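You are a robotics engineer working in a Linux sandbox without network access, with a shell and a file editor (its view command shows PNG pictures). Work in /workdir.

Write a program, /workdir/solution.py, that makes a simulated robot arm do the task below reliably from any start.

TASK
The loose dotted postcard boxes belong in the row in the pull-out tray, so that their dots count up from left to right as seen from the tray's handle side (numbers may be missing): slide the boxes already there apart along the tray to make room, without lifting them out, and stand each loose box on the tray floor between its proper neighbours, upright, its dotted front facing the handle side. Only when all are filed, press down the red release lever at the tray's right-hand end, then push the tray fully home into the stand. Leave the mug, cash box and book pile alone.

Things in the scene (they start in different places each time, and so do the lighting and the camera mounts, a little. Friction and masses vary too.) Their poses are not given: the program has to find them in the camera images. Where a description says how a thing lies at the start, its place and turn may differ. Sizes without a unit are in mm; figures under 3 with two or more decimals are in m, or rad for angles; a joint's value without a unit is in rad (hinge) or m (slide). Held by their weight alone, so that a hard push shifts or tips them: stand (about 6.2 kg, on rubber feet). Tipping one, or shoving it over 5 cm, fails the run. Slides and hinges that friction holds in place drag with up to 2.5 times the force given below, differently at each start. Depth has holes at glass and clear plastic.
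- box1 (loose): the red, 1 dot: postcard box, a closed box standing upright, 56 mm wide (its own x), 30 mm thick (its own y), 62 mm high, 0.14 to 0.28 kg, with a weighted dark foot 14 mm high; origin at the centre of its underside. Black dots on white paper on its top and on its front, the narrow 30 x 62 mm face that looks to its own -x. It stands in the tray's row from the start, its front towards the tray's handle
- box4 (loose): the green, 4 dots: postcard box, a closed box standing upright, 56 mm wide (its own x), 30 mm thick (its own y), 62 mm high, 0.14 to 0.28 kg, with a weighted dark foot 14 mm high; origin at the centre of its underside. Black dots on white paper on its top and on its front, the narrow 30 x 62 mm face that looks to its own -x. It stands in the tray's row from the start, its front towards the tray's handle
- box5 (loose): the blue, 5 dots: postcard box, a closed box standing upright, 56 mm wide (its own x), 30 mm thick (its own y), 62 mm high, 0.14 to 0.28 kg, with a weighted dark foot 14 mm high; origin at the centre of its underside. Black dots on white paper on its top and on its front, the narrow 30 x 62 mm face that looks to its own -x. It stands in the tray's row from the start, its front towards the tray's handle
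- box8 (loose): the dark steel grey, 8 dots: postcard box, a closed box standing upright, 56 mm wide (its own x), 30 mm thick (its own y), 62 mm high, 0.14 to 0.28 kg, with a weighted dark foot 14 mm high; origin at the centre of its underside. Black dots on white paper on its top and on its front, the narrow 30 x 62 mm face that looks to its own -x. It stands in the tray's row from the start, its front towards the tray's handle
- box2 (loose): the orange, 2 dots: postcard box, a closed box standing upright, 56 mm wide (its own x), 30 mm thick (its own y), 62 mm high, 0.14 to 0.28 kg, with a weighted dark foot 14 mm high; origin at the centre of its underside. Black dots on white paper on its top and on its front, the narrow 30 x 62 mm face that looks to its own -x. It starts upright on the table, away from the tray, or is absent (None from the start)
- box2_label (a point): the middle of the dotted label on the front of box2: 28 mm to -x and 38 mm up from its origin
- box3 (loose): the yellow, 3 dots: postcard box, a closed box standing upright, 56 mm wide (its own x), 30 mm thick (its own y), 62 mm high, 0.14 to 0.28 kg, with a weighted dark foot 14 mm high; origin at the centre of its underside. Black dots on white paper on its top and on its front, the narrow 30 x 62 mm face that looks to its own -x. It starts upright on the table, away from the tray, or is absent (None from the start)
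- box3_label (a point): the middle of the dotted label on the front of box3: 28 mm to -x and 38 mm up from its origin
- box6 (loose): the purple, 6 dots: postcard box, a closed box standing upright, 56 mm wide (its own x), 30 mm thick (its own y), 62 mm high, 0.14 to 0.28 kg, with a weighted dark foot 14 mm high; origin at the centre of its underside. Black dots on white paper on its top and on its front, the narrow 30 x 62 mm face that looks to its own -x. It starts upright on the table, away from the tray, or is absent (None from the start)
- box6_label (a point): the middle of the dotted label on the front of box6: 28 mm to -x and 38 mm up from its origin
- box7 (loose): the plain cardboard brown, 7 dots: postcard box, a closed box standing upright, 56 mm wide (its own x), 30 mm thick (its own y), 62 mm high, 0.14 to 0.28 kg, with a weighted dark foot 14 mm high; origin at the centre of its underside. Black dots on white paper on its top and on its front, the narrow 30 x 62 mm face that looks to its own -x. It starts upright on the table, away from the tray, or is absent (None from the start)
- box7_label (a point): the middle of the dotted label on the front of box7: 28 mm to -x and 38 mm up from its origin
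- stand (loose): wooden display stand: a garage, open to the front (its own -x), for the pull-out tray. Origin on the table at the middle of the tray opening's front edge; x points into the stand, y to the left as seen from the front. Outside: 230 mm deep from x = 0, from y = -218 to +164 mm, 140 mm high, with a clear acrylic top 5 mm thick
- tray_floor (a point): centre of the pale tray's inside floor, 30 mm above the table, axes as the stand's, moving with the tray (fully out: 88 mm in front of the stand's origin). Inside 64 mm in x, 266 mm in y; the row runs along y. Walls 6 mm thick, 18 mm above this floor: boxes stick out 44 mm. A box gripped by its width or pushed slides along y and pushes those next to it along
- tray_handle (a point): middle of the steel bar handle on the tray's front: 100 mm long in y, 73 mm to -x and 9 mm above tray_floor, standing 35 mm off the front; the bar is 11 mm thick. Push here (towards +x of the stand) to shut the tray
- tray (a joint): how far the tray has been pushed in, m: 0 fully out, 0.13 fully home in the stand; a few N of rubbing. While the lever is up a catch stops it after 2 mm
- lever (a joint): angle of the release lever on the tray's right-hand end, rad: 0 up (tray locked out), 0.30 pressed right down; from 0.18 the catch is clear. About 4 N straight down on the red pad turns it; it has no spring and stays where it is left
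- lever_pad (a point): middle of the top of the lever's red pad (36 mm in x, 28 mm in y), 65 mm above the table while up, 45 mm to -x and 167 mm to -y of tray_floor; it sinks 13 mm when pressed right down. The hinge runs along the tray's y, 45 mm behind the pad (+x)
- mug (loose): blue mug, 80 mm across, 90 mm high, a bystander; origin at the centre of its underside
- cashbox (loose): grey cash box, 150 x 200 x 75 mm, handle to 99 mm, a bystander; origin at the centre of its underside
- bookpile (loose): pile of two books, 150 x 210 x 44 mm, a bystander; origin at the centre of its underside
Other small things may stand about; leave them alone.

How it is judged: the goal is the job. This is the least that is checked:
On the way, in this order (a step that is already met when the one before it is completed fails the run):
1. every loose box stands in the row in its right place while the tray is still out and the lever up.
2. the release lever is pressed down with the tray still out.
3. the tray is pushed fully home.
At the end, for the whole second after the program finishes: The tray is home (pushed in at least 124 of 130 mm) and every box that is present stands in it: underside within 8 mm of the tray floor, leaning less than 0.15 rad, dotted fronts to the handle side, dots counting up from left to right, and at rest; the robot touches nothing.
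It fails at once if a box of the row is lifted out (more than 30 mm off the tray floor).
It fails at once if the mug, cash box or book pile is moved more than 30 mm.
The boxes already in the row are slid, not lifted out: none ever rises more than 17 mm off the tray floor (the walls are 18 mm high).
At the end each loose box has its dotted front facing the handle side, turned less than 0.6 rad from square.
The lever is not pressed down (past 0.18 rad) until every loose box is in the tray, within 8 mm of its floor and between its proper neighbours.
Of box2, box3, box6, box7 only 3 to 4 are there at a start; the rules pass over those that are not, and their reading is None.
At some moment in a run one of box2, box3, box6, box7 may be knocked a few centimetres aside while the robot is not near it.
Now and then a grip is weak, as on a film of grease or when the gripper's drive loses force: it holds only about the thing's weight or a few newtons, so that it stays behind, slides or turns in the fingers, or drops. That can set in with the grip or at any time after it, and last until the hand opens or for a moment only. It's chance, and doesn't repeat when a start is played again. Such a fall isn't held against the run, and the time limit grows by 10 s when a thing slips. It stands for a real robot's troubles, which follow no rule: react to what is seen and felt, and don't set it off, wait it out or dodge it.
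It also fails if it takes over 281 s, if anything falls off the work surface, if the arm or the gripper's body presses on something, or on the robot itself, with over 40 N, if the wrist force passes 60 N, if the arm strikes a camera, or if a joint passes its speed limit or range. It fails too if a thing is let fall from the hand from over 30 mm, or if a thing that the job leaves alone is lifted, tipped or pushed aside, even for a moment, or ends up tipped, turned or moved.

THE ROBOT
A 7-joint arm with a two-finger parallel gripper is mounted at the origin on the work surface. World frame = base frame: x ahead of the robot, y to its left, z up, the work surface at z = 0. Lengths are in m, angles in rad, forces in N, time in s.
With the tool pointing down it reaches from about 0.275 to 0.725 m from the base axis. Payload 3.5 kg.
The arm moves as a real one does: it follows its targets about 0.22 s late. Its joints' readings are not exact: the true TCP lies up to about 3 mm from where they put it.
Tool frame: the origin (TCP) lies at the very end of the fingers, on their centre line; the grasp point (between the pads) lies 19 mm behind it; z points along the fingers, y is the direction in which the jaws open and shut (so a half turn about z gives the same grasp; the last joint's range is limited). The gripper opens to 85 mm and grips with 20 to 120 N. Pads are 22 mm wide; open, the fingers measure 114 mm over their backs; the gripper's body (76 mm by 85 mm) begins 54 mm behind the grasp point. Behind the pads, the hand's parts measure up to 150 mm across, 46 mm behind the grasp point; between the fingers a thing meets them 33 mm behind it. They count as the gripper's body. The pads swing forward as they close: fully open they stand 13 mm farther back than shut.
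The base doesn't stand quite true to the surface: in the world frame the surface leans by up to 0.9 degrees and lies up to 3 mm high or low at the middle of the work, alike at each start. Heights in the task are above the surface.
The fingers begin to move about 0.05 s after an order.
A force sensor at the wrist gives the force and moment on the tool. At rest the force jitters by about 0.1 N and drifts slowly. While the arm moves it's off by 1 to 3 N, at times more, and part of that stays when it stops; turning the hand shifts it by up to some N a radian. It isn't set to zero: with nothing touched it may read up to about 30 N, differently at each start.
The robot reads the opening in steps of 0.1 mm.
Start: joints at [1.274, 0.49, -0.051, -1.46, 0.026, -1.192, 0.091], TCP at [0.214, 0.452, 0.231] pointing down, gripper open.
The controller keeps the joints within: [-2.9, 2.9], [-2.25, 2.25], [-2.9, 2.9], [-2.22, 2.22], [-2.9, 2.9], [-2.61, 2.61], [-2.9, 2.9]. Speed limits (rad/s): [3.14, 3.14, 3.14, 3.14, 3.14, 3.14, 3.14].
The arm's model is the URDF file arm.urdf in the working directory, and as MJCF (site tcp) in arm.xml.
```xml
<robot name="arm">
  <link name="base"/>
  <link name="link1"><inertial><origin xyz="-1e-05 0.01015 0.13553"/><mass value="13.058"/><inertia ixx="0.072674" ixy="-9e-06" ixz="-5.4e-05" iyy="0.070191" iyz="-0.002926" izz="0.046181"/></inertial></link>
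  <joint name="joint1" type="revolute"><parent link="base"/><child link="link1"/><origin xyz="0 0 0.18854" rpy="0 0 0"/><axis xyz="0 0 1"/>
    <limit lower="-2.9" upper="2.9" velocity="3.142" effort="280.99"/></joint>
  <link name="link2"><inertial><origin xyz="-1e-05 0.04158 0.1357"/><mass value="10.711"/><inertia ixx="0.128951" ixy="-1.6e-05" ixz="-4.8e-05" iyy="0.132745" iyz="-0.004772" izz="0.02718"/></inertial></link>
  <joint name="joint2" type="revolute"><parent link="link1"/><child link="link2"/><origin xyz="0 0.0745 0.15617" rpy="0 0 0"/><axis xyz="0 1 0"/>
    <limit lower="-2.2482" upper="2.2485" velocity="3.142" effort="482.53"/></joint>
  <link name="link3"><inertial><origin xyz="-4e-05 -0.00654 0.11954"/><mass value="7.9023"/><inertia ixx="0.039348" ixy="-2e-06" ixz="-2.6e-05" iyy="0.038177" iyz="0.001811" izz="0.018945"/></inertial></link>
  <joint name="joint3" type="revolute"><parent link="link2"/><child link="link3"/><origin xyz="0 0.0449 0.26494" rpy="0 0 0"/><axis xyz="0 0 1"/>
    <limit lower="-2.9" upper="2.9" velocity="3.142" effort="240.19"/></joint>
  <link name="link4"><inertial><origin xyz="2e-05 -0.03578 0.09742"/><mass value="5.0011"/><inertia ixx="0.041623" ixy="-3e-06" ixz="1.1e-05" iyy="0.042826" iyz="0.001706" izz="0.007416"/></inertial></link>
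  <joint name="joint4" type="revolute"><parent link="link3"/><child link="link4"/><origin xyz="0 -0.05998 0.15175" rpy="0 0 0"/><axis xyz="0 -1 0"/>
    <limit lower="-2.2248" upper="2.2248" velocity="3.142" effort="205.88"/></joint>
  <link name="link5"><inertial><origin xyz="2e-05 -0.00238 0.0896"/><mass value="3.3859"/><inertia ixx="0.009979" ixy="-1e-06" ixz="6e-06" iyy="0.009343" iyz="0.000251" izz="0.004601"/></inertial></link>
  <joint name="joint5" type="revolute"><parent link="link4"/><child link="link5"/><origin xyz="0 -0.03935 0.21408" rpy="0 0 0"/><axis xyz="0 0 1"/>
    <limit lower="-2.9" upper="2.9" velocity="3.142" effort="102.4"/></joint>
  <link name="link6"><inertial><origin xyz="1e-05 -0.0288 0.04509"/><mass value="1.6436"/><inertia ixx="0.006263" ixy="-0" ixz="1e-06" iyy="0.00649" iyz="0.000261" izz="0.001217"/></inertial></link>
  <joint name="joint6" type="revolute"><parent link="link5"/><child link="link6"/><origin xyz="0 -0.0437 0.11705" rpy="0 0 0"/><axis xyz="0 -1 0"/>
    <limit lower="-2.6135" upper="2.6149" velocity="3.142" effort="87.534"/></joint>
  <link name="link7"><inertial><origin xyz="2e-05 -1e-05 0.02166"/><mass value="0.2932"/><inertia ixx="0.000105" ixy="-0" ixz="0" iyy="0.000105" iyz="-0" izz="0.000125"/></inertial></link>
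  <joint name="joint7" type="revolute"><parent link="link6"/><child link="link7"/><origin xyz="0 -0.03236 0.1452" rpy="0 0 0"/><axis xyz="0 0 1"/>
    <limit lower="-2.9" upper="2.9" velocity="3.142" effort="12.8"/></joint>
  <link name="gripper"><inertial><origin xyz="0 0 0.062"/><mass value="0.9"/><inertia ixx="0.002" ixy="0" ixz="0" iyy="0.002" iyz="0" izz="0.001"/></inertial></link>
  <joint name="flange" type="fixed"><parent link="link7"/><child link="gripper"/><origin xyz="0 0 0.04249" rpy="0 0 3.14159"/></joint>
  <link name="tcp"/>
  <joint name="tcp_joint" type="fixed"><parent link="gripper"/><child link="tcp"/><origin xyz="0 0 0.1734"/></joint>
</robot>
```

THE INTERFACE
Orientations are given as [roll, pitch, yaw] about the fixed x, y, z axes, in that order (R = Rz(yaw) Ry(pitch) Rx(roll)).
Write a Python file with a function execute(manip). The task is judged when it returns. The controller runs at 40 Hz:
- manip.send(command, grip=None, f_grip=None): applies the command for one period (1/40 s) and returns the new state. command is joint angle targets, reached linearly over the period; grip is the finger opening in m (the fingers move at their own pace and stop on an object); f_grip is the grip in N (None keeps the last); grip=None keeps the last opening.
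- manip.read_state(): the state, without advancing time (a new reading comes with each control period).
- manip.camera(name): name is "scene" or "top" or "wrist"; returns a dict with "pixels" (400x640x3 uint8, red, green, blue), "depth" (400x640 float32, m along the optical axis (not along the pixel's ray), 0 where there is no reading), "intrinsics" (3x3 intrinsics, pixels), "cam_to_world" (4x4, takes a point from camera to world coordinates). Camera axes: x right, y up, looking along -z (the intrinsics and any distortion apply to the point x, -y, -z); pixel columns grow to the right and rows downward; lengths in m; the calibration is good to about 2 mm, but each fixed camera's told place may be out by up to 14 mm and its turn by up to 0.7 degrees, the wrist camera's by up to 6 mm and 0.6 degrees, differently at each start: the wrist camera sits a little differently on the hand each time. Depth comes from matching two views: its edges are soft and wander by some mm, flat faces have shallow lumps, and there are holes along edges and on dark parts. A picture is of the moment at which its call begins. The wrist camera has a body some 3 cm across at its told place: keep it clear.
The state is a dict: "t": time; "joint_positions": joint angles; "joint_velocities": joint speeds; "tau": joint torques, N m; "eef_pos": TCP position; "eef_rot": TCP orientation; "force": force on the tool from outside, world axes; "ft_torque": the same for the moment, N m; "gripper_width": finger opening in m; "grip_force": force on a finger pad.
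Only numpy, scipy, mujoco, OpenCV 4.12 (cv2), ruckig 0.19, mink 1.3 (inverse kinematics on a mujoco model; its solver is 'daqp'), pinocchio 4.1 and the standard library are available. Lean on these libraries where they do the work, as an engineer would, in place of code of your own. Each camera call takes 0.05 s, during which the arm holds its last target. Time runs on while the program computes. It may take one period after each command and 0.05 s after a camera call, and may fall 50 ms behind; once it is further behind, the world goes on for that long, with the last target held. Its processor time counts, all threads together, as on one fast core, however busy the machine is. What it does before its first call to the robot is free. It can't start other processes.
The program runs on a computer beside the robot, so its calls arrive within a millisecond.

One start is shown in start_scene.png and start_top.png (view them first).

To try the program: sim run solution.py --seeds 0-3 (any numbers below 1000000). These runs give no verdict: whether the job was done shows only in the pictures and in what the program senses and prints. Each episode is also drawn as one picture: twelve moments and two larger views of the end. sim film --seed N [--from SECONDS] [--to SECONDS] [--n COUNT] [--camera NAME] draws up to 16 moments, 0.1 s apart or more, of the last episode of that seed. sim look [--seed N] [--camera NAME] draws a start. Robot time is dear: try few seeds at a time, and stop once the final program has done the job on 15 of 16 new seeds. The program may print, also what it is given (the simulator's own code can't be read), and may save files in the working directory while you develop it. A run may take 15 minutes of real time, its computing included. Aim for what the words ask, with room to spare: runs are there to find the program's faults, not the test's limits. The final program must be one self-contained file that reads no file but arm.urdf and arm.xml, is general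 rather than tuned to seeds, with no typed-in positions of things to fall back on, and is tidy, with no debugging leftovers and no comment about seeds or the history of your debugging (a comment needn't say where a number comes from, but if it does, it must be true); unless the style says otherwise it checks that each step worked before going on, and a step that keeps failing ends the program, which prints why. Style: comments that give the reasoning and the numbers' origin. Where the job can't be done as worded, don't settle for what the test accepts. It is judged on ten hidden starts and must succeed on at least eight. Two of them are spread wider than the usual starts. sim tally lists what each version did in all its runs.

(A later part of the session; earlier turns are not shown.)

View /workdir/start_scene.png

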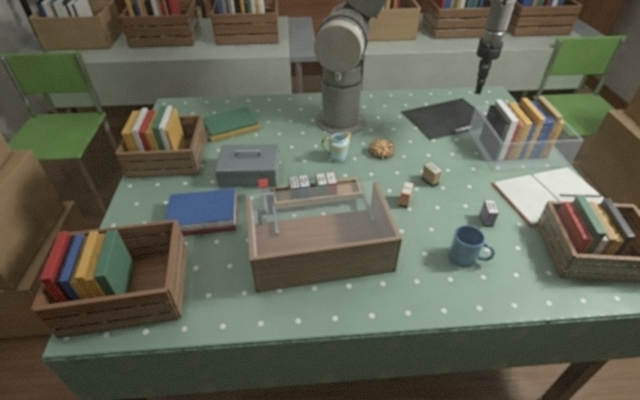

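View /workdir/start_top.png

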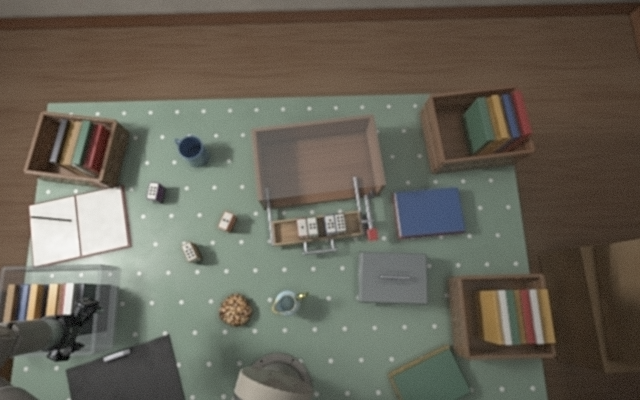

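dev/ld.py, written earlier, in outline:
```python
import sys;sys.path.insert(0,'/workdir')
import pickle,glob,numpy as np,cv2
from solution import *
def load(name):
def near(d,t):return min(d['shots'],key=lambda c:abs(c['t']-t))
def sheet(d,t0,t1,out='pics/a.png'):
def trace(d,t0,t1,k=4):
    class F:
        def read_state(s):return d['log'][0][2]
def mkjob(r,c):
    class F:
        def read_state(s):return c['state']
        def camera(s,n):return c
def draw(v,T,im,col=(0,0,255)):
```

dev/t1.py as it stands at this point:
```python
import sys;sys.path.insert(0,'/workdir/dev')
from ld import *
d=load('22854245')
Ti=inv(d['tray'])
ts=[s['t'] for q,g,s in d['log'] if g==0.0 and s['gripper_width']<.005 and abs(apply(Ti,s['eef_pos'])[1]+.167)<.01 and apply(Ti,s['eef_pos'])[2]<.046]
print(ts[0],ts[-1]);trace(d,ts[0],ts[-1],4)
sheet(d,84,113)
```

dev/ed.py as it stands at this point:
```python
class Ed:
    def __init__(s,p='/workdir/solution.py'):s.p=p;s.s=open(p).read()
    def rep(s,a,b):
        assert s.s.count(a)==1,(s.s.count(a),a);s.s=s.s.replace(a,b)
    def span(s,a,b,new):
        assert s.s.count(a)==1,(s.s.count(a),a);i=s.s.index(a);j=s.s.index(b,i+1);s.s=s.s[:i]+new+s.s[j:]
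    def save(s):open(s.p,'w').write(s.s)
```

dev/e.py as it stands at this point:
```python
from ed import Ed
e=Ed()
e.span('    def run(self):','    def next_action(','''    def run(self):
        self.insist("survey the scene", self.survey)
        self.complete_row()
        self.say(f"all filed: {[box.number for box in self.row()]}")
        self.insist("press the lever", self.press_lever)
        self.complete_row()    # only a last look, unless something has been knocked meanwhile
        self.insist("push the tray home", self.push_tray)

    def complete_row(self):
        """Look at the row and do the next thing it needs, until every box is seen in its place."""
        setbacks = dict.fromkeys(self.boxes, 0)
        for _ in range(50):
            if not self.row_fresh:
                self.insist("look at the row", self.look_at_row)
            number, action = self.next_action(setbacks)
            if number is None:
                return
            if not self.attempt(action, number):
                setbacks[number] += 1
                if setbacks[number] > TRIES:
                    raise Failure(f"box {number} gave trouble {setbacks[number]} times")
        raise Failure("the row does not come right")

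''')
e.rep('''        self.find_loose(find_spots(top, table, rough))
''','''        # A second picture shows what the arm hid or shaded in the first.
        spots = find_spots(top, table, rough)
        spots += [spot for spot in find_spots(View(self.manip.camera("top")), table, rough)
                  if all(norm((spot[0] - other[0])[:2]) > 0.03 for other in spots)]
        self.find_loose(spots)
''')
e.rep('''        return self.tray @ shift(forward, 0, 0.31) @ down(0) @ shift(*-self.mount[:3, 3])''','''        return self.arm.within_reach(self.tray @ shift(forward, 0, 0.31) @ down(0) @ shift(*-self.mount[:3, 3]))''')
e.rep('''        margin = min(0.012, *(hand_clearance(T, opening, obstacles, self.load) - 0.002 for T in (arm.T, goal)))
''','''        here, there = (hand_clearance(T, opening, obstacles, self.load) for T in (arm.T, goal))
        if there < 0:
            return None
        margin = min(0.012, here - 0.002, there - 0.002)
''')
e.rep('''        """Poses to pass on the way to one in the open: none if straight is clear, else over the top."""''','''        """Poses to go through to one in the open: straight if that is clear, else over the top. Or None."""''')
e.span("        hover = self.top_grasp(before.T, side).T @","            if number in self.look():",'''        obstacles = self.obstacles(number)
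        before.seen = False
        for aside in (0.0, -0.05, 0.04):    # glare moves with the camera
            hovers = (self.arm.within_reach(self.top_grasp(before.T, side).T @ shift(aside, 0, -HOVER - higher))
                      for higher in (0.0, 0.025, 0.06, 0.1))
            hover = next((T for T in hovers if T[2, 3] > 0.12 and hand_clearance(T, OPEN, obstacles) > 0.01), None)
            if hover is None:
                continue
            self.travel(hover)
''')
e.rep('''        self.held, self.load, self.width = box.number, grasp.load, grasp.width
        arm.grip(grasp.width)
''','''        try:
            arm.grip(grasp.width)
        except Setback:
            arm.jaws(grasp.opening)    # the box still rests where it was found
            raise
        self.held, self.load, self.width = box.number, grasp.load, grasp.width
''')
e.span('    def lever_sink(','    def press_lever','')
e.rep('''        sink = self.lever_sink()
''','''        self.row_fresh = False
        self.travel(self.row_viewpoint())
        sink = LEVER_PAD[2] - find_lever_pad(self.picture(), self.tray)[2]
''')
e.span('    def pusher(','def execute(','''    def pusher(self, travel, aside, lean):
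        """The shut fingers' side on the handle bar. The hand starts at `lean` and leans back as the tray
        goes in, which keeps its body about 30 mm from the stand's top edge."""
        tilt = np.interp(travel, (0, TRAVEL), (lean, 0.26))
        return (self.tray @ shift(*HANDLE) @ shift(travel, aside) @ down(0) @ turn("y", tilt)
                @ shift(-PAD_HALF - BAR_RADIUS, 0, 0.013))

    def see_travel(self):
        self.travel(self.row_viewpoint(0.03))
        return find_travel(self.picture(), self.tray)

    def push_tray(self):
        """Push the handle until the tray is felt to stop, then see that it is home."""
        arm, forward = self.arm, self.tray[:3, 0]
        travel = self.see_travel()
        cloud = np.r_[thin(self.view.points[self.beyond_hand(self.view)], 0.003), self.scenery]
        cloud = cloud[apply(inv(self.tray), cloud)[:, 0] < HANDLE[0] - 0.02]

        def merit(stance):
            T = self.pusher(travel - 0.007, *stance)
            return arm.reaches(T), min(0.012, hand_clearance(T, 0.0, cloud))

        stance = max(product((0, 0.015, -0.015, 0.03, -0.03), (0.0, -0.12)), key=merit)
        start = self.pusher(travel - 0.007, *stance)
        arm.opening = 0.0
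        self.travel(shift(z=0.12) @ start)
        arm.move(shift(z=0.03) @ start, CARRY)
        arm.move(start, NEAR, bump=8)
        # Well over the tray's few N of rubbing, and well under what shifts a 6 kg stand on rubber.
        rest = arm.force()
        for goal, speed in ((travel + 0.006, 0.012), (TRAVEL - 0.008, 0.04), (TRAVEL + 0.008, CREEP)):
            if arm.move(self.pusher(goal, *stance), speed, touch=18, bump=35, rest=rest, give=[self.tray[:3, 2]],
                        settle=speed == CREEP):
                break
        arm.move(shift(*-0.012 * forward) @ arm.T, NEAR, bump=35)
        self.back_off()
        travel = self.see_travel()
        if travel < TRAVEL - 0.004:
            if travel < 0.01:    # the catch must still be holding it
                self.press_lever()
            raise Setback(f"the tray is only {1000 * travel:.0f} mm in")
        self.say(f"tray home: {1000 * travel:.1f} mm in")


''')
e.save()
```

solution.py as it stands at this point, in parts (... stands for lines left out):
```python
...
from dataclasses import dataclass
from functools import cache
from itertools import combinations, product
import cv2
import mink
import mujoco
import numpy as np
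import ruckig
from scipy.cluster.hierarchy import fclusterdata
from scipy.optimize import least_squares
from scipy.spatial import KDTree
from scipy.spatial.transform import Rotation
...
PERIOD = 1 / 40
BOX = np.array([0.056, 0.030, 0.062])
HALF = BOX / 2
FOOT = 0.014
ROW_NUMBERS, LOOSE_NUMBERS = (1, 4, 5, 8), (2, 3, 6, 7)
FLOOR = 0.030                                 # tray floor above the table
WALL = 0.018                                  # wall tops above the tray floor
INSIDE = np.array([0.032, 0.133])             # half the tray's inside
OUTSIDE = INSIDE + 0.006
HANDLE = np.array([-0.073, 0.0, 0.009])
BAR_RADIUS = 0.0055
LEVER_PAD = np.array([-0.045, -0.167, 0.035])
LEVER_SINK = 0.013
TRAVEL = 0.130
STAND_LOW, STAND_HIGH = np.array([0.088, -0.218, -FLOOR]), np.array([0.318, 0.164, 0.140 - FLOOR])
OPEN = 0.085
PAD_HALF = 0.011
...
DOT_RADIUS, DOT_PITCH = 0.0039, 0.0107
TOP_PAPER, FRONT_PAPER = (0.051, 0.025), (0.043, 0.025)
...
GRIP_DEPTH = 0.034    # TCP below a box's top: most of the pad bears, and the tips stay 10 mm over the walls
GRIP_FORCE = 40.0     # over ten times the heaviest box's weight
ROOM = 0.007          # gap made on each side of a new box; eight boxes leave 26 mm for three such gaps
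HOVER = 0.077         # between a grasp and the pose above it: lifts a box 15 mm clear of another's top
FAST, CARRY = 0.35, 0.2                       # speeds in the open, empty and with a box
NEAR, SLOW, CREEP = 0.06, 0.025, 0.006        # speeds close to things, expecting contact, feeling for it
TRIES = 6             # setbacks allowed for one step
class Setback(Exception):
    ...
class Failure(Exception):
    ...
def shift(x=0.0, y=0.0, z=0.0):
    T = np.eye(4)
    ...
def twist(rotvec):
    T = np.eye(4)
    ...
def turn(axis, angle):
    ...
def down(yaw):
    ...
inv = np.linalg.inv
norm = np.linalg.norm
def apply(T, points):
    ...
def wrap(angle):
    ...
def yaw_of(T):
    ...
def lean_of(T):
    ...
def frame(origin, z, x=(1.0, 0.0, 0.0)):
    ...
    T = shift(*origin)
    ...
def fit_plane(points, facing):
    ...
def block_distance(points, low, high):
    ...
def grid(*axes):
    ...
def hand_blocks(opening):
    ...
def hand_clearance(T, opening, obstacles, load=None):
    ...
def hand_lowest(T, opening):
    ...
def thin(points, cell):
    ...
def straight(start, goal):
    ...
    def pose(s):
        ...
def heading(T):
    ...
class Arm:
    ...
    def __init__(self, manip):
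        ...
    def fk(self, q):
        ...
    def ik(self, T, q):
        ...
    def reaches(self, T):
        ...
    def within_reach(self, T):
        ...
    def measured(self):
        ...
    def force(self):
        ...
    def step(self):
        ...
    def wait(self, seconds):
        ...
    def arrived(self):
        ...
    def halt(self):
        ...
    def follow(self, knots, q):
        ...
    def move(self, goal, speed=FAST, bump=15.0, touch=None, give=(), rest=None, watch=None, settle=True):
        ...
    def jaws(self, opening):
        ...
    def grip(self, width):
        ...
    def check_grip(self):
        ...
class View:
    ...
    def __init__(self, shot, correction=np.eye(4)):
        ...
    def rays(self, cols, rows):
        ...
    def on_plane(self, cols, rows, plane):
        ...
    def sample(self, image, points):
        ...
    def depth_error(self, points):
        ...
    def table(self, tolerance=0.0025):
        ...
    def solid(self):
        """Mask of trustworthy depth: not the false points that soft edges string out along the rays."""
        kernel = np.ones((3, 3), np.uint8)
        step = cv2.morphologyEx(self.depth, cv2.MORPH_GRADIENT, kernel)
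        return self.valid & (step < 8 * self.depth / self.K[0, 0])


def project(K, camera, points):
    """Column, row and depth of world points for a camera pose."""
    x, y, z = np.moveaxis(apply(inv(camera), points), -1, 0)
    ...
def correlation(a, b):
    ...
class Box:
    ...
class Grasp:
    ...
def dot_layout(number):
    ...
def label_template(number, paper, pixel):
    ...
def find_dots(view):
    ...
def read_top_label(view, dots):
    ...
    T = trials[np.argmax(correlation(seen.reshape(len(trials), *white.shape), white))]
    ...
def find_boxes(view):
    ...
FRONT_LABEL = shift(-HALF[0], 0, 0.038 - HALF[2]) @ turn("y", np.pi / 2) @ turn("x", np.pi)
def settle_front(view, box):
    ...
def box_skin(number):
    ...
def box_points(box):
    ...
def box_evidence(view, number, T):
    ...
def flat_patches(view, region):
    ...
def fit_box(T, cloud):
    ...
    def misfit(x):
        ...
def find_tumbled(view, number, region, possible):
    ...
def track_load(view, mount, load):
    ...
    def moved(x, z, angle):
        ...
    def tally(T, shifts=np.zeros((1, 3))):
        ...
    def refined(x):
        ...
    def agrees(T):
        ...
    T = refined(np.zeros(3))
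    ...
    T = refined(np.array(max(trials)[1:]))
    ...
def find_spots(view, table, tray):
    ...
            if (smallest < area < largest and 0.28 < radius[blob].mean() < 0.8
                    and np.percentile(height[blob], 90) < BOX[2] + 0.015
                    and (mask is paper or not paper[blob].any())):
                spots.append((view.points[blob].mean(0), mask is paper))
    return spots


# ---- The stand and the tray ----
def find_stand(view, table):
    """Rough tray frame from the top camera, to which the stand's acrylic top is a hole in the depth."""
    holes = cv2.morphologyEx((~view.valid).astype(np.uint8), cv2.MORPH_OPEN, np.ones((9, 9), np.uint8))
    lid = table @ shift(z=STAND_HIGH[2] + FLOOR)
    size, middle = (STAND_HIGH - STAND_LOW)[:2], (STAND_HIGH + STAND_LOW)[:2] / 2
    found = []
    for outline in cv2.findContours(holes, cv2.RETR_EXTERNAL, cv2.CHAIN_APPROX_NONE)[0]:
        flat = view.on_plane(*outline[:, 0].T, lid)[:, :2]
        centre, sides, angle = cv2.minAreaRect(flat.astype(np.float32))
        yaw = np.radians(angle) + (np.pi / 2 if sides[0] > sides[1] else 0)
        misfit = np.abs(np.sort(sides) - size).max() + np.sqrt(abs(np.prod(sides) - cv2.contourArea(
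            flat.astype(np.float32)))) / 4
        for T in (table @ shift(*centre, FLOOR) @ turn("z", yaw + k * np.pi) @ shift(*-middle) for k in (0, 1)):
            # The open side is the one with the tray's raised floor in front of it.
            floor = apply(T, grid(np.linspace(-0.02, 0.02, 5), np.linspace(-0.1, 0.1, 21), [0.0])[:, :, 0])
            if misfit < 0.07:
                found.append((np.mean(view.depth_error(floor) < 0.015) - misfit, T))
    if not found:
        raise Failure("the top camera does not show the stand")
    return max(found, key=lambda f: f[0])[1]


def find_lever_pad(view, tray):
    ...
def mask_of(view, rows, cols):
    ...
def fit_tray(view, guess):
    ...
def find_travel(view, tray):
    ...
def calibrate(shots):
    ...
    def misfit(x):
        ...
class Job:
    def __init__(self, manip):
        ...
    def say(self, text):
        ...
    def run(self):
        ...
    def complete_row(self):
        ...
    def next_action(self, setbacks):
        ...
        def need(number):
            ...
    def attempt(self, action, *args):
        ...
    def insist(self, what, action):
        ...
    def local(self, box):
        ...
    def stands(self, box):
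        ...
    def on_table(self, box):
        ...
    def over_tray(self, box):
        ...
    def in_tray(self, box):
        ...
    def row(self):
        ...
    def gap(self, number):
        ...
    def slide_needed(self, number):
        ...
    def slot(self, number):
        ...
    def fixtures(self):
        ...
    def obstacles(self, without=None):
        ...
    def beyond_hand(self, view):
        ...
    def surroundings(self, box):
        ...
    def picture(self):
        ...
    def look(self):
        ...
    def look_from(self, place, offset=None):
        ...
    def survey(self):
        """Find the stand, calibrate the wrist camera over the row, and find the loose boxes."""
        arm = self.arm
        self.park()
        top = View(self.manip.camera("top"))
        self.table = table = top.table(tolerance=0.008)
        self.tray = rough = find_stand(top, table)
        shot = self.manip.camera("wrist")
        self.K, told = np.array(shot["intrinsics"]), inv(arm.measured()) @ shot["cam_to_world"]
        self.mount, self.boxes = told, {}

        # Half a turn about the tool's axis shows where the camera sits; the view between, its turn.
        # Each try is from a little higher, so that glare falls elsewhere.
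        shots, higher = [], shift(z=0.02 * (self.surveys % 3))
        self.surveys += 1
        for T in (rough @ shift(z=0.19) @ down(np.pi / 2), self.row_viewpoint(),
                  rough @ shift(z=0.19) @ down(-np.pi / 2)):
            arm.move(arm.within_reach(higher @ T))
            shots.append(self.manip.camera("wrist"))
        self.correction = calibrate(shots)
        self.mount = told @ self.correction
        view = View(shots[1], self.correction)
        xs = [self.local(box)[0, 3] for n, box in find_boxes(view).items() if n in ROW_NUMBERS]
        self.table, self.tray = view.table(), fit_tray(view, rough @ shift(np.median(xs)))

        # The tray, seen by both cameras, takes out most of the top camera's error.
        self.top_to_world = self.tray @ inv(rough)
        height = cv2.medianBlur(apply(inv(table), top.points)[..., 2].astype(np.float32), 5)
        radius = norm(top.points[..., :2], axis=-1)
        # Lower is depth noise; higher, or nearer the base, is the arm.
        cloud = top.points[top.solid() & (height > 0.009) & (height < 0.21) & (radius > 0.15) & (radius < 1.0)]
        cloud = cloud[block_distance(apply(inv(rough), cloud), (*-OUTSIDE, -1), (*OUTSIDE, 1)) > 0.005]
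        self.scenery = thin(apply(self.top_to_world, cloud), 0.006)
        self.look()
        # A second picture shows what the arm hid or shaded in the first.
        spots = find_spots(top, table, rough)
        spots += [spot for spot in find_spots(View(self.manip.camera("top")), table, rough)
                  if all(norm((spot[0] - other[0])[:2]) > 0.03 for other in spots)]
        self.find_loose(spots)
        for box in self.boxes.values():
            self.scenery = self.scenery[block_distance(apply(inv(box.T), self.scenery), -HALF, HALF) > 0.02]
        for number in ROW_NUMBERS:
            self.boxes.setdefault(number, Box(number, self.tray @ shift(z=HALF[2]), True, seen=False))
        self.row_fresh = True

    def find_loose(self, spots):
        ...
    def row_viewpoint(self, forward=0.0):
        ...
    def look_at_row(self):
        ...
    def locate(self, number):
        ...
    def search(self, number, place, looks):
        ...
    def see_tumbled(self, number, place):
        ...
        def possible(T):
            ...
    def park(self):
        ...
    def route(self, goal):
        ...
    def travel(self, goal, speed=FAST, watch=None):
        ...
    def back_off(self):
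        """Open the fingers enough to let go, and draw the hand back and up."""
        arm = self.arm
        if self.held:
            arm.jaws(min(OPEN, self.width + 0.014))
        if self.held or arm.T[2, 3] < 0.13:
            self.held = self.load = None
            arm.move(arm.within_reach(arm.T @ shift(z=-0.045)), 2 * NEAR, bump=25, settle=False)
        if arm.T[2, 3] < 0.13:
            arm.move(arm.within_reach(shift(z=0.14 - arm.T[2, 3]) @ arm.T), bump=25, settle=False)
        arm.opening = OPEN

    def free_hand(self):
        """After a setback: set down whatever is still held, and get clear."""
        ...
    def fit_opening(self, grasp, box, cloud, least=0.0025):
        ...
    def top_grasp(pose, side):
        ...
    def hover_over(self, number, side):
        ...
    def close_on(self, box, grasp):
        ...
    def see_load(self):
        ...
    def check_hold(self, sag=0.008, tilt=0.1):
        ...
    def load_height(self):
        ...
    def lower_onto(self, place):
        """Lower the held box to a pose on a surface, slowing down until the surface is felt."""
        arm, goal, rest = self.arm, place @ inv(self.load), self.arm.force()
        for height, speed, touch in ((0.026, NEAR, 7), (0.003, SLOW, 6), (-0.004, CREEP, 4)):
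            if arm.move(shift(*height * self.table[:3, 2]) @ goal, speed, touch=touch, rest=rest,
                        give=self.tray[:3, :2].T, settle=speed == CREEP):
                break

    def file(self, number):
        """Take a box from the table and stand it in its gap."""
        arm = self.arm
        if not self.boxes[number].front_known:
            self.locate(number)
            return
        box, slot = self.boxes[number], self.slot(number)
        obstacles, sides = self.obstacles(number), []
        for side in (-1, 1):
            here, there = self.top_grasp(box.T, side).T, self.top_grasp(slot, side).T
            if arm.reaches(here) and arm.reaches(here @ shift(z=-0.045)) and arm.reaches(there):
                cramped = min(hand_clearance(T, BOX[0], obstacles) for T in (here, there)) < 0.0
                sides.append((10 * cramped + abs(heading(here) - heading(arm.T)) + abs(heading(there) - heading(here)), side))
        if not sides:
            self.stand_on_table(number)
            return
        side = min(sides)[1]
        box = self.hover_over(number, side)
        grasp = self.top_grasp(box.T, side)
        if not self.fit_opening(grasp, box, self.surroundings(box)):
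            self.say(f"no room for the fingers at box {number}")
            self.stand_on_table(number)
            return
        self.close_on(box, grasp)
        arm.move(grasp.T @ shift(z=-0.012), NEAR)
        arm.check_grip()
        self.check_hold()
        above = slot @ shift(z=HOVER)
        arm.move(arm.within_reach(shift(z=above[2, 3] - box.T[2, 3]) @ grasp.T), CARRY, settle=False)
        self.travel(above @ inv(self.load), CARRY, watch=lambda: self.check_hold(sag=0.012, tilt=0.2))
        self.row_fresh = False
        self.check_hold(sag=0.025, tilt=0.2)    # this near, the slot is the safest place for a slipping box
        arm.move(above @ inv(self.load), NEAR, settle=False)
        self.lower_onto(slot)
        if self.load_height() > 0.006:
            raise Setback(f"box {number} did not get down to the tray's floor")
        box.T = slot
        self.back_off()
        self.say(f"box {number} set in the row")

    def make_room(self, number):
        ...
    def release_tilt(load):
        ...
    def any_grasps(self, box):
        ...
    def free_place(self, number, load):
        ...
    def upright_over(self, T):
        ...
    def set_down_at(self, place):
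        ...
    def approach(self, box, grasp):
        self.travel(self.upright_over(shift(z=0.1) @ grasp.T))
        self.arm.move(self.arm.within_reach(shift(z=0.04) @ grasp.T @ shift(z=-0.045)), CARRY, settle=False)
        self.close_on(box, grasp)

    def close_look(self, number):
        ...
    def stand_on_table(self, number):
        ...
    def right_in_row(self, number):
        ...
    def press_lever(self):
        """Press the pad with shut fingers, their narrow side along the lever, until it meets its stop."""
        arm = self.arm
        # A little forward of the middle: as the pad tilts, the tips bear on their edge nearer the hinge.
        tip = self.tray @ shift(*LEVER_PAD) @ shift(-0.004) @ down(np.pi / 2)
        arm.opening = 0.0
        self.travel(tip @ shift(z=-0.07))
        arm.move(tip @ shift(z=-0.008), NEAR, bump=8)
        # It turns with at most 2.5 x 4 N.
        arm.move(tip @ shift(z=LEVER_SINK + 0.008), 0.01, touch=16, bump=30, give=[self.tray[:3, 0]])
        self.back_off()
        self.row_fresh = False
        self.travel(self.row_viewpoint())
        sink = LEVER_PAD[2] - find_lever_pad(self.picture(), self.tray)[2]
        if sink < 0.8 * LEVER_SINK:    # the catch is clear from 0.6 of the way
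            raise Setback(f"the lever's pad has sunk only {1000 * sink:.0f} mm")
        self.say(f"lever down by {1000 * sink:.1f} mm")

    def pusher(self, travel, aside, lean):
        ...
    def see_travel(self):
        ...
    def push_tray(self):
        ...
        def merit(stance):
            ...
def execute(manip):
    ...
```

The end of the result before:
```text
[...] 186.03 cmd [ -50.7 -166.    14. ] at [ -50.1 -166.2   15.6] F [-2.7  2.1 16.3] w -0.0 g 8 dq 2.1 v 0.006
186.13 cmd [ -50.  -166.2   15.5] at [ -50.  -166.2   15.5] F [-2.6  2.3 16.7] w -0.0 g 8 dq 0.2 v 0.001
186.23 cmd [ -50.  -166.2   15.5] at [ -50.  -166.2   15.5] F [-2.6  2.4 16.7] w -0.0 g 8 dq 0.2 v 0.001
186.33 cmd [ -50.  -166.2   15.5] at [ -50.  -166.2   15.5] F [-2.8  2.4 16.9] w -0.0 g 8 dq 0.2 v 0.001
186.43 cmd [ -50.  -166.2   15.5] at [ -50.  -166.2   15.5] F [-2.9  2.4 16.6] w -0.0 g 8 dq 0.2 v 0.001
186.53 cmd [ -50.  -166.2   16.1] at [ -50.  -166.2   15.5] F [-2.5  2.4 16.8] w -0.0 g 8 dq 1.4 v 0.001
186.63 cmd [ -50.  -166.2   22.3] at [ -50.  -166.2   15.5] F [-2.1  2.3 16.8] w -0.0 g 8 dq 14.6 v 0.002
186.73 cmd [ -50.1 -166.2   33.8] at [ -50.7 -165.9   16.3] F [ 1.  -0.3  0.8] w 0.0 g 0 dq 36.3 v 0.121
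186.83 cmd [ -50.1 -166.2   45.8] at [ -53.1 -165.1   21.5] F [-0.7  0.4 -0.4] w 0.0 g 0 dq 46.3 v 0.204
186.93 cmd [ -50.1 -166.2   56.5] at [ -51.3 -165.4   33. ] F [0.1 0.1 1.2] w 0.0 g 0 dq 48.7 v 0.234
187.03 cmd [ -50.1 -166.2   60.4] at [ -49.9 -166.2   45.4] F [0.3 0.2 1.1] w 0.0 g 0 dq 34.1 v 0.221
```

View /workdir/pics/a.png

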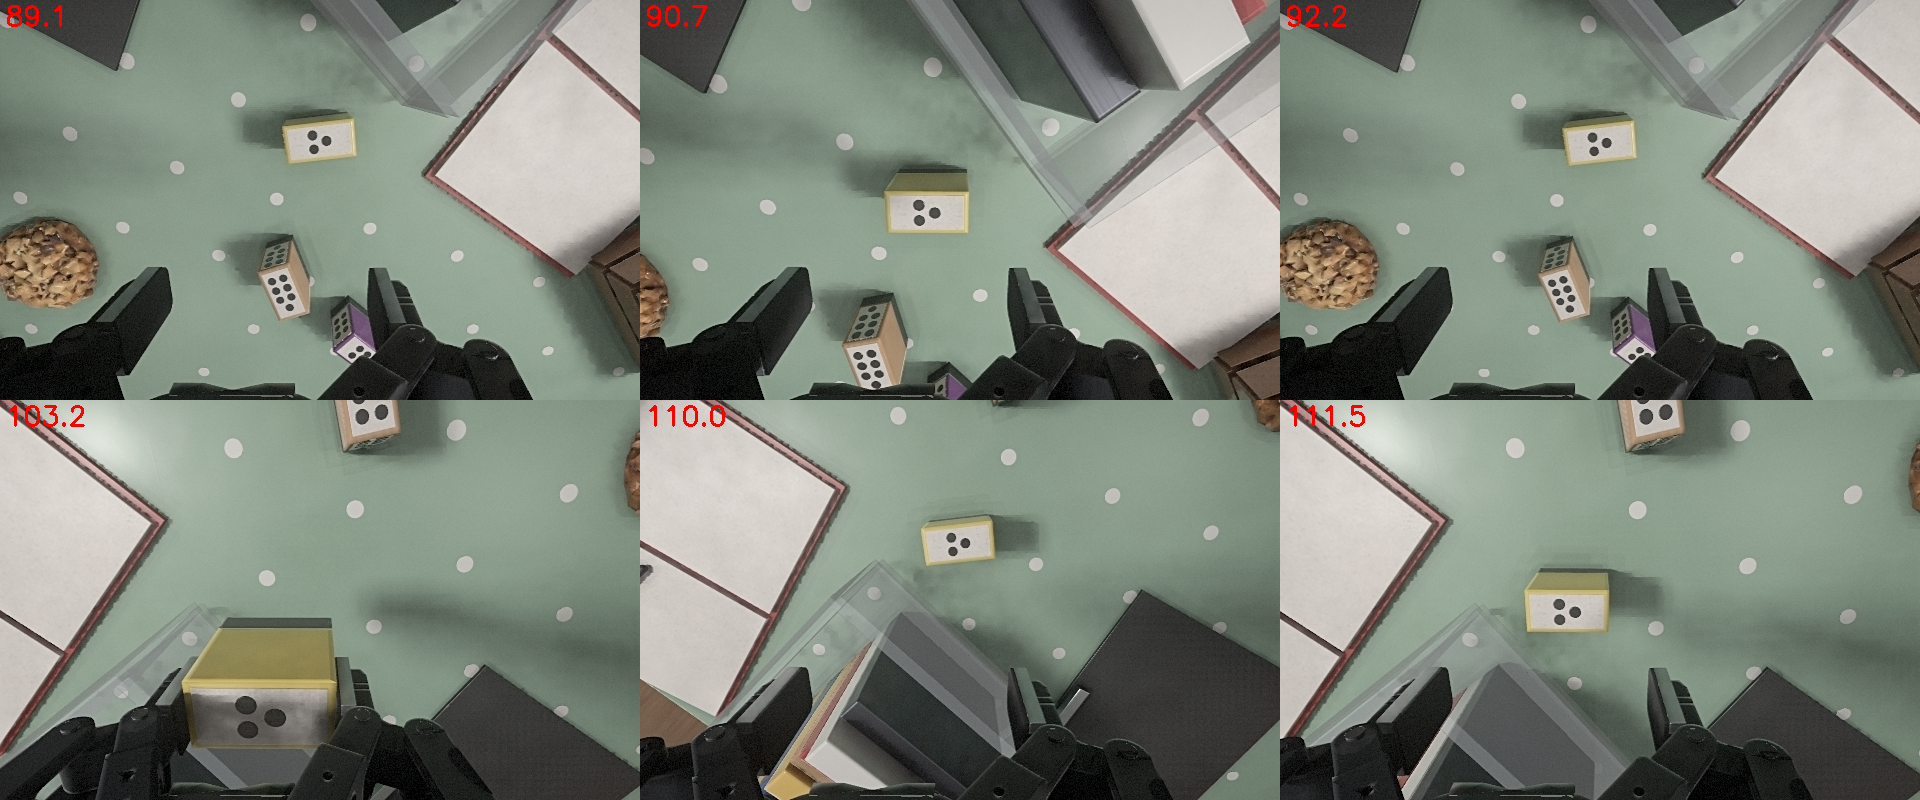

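```bash
cd /workdir && cat > dev/t1.py <<'E'
import sys;sys.path.insert(0,'/workdir/dev')
from ld import *
d=load('22854245')
c=[c for c in d['shots'] if c['name']=='top'][0]
ims=[]
for c,C in((c,np.eye(4)),(near(d,90.7),d['C']),(near(d,110),d['C'])):
    v=View(c,C);h=v.points[...,2]
    im=cv2.applyColorMap(np.clip(h/.2*255,0,255).astype(np.uint8),cv2.COLORMAP_JET);im[~v.valid]=255
    ims+=[c['pixels'][:,:,::-1].copy(),im]
tile(ims,n=2)
E
python3 dev/t1.py
```

View /workdir/pics/a.png

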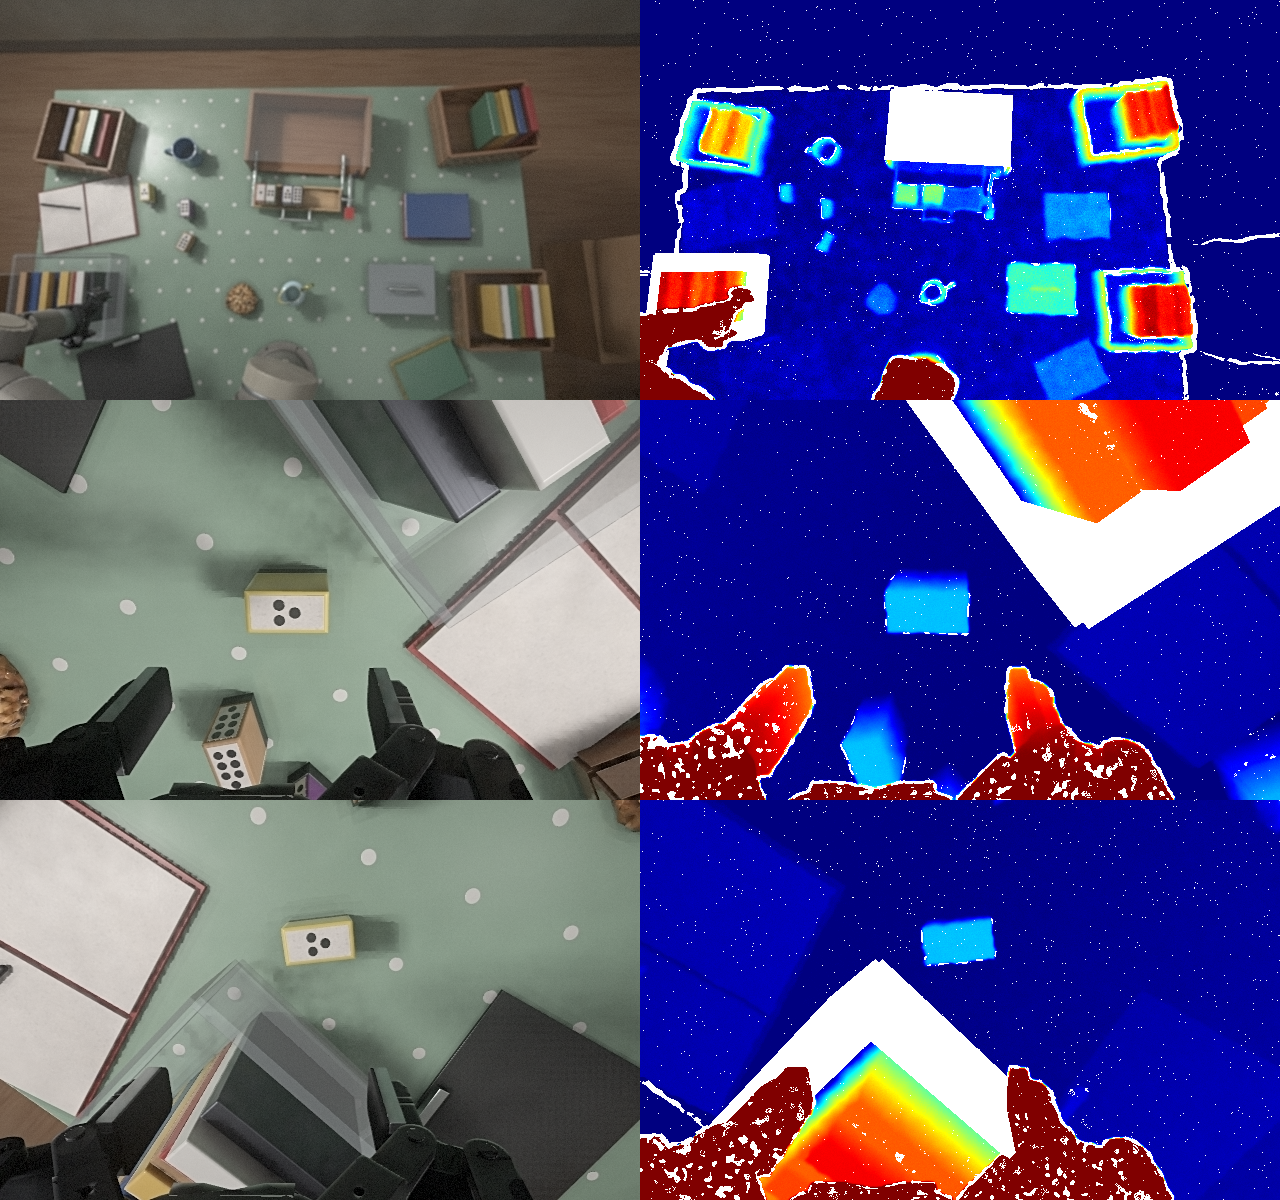

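```bash
cd /workdir && cat > dev/e.py <<'E'
import sys;sys.path.insert(0,'/workdir/dev')
from ed import Ed
e=Ed()
# clear things
e.rep('''        return self.valid & (step < 8 * self.depth / self.K[0, 0])
''','''        return self.valid & (step < 8 * self.depth / self.K[0, 0])

    def holes(self):
        """Mask of the large holes in the depth, which are glass or clear plastic."""
        return cv2.morphologyEx((~self.valid).astype(np.uint8), cv2.MORPH_OPEN, np.ones((9, 9), np.uint8))
''')
e.rep('''    holes = cv2.morphologyEx((~view.valid).astype(np.uint8), cv2.MORPH_OPEN, np.ones((9, 9), np.uint8))
    lid =''','''    lid =''')
e.rep('cv2.findContours(holes, cv2.RETR_EXTERNAL','cv2.findContours(view.holes(), cv2.RETR_EXTERNAL')
e.rep('''        flat = view.on_plane(*outline[:, 0].T, lid)[:, :2]
        centre, sides, angle = cv2.minAreaRect(flat.astype(np.float32))
''','''        flat = view.on_plane(*outline[:, 0].T, lid)[:, :2].astype(np.float32)
        centre, sides, angle = cv2.minAreaRect(flat)
''')
e.rep('''np.sqrt(abs(np.prod(sides) - cv2.contourArea(
            flat.astype(np.float32)))) / 4''','''np.sqrt(abs(np.prod(sides) - cv2.contourArea(flat))) / 4''')
e.rep('''# ---- The stand and the tray ----
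''','''def find_scenery(view, table, tray):
    """Points, from a top camera picture, of everything on the table but the tray."""
    height = cv2.medianBlur(apply(inv(table), view.points)[..., 2].astype(np.float32), 5)
    radius = norm(view.points[..., :2], axis=-1)
    # Lower is depth noise; higher, or nearer the base, is the arm.
    cloud = view.points[view.solid() & (height > 0.009) & (height < 0.21) & (radius > 0.15) & (radius < 1.0)]

    # A clear thing may fill any point in a hole that has no visibly empty space below it.
    parts = cv2.connectedComponents(view.holes())[1]
    col, row, _ = project(view.K, view.T, apply(tray, np.r_[(STAND_LOW + STAND_HIGH)[:2] / 2, STAND_HIGH[2]]))
    clear = (parts > 0) & (parts != parts[int(row), int(col)])    # the stand's shape is known
    heights = np.arange(0.015, 0.14, 0.015)
    columns = grid(np.arange(0, 0.8, 0.012), np.arange(-0.7, 0.7, 0.012), heights).reshape(-1, len(heights), 3)
    columns = apply(table, columns)
    standing = np.logical_and.accumulate(view.depth_error(columns) < 0.005, axis=1)
    cloud = np.r_[cloud, columns[standing & (view.sample(clear.astype(np.float32), columns) > 0.5)]]
    return cloud[block_distance(apply(inv(tray), cloud), (*-OUTSIDE, -1), (*OUTSIDE, 1)) > 0.005]


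# ---- The stand and the tray ----
''')
e.span('''        height = cv2.medianBlur(apply(inv(table), top.points)''','''        self.look()
        # A second''','''        self.scenery = thin(apply(self.top_to_world, find_scenery(top, table, rough)), 0.006)
''')
# tray frame
e.rep('''        self.insist("survey the scene", self.survey)
''','''        self.insist("survey the scene", self.survey)
        tray_out = self.tray
''')
e.rep('''knocked meanwhile
''','''knocked meanwhile
        self.tray = tray_out   # the freed tray may have crept in; its travel counts from where it was locked
''')
e.rep("((0.026, NEAR, 7), (0.003, SLOW, 6), (-0.004, CREEP, 4))","((0.026, 0.035, 7), (0.003, SLOW, 6), (-0.004, CREEP, 4))")
e.rep('''        """Lower the held box to a pose on a surface, slowing down until the surface is felt."""''',
'''        """Lower the held box to a pose on a surface, slowing down until the surface is felt. Even the
        first stretch is slow: the box may meet a neighbour's top, and the arm stops late."""''')
e.rep('''@ arm.T), bump=25, settle=False)
        arm.opening = OPEN
''','''@ arm.T), bump=25, settle=False)
        if arm.T[2, 2] > -0.9:
            arm.move(self.upright_over(arm.T), CARRY, bump=25, settle=False)
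        arm.opening = OPEN
''')
e.span('''                cramped = min(hand_clearance''','''        self.close_on(box, grasp)
        arm.move(grasp.T @ shift(z=-0.012)''','''                cramped = min(hand_clearance(T, BOX[0], obstacles) for T in (here, there)) < 0.0
                turning = abs(heading(here) - heading(arm.T)) + abs(heading(there) - heading(here))
                sides.append((cramped, turning, side))
        for _, _, side in sorted(sides):
            box = self.hover_over(number, side)
            grasp = self.top_grasp(box.T, side)
            if self.fit_opening(grasp, box, self.surroundings(box)):
                break
        else:
            self.say(f"box {number} cannot be taken from straight above where it stands")
            self.stand_on_table(number)
            return
''')
e.rep('''        arm.move(tip @ shift(z=-0.008), NEAR, bump=8)
        # It turns with at most 2.5 x 4 N.
        arm.move(tip @ shift(z=LEVER_SINK + 0.008), 0.01, touch=16, bump=30, give=[self.tray[:3, 0]])
''','''        # The stroke slants towards the handle, so that the tilting pad does not send the freed tray in.
        stroke = np.array([0, -0.15, 1])
        arm.move(tip @ shift(*-0.01 * stroke), NEAR, bump=8)
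        # The lever turns with at most 2.5 x 4 N. The overshoot covers the camera's and the arm's errors.
        arm.move(tip @ shift(*(LEVER_SINK + 0.011) * stroke), 0.01, touch=16, bump=30, give=[self.tray[:3, 0]])
''')
e.rep("shift(-0.004) @ down(np.pi / 2)","shift(-0.002) @ down(np.pi / 2)")
e.rep('''        """Poses to go through to one in the open: straight if that is clear, else over the top. Or None."""''',
'''        """Poses that lead to `goal`: straight there if that is clear, else over the top. None if neither is."""''')
e.save()
E
python3 dev/e.py; cat > dev/t1.py <<'E'
import sys,time,glob;sys.path.insert(0,'/workdir/dev')
from ld import *
ims=[];seen=[]
for f in sorted(glob.glob('data/run_*_s00.pkl'))[::-1]:
    c=[c for c in pickle.load(open(f,'rb')) if c['name']=='top'][0];c['depth']=c['depth'].astype(np.float32)/20000
    key=tuple(np.round(c['cam_to_world'][:3,3],4))
    if key in seen:continue
    seen.append(key)
    v=View(c);tb=v.table(.008);tr=find_stand(v,tb);t=time.time();P=find_scenery(v,tb,tr);dt=time.time()-t
    u,w,_=project(v.K,v.T,P);inh=v.holes()[np.clip(np.round(w).astype(int),0,399),np.clip(np.round(u).astype(int),0,639)]>0
    print(f,len(P),inh.sum(),'%.3f'%dt, P[inh].min(0)*1000 if inh.any() else '',P[inh].max(0)*1000 if inh.any() else '')
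    im=c['pixels'][:,:,::-1].copy();u,w,_=project(v.K,v.T,P[inh]*(1,1,0))
    for a,b in zip(u,w):cv2.circle(im,(int(a),int(b)),1,(0,0,255),-1)
    ims.append(im)
tile(ims[:12])
E
python3 dev/t1.py
```

View /workdir/pics/a.png

```text
data/run_22855425_s00.pkl 32077 1148 0.033 [108.2 488.1   4.1] [361.5 694.1 130.1]
data/run_22854245_s00.pkl 29867 1053 0.026 [132.1 500.1  21.1] [384.5 692.6 142.8]
data/run_22818609_s00.pkl 30215 1081 0.026 [120.2 500.1  -1.2] [373.5 692.9 124.3]
data/run_22718491_s00.pkl 30805 1067 0.023 [144.2 500.1   4.5] [396.7 693.3 129.3]
data/run_22495399_s00.pkl 30843 1089 0.026 [120.2 499.8  11.7] [374.2 692.  135.5]
data/run_22494380_s00.pkl 30681 1016 0.026 [108.3 500.1   9.9] [360.5 693.2 136.7]
data/run_22458389_s00.pkl 31037 979 0.025 [132.1 500.   13. ] [384.3 692.2 135. ]
data/run_22166337_s00.pkl 32048 1085 0.025 [132.2 488.1  17.3] [384.2 693.1 142.3]
data/run_22156803_s00.pkl 30541 1101 0.026 [120.1 488.1   8.6] [372.3 693.2 131.5]
data/run_21199080_s00.pkl 30270 988 0.026 [144.1 500.1  26.9] [384.9 692.7 149.7]
data/run_21192558_s00.pkl 30752 1027 0.026 [132.2 500.1   5.5] [384.6 692.9 130.1]
data/run_21166402_s00.pkl 31058 1014 0.026 [108.2 511.6  11.2] [361.9 692.  134.9]
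data/run_20704593_s00.pkl 30610 1112 0.026 [120.2 488.1  10.6] [373.9 694.  137.5]
```

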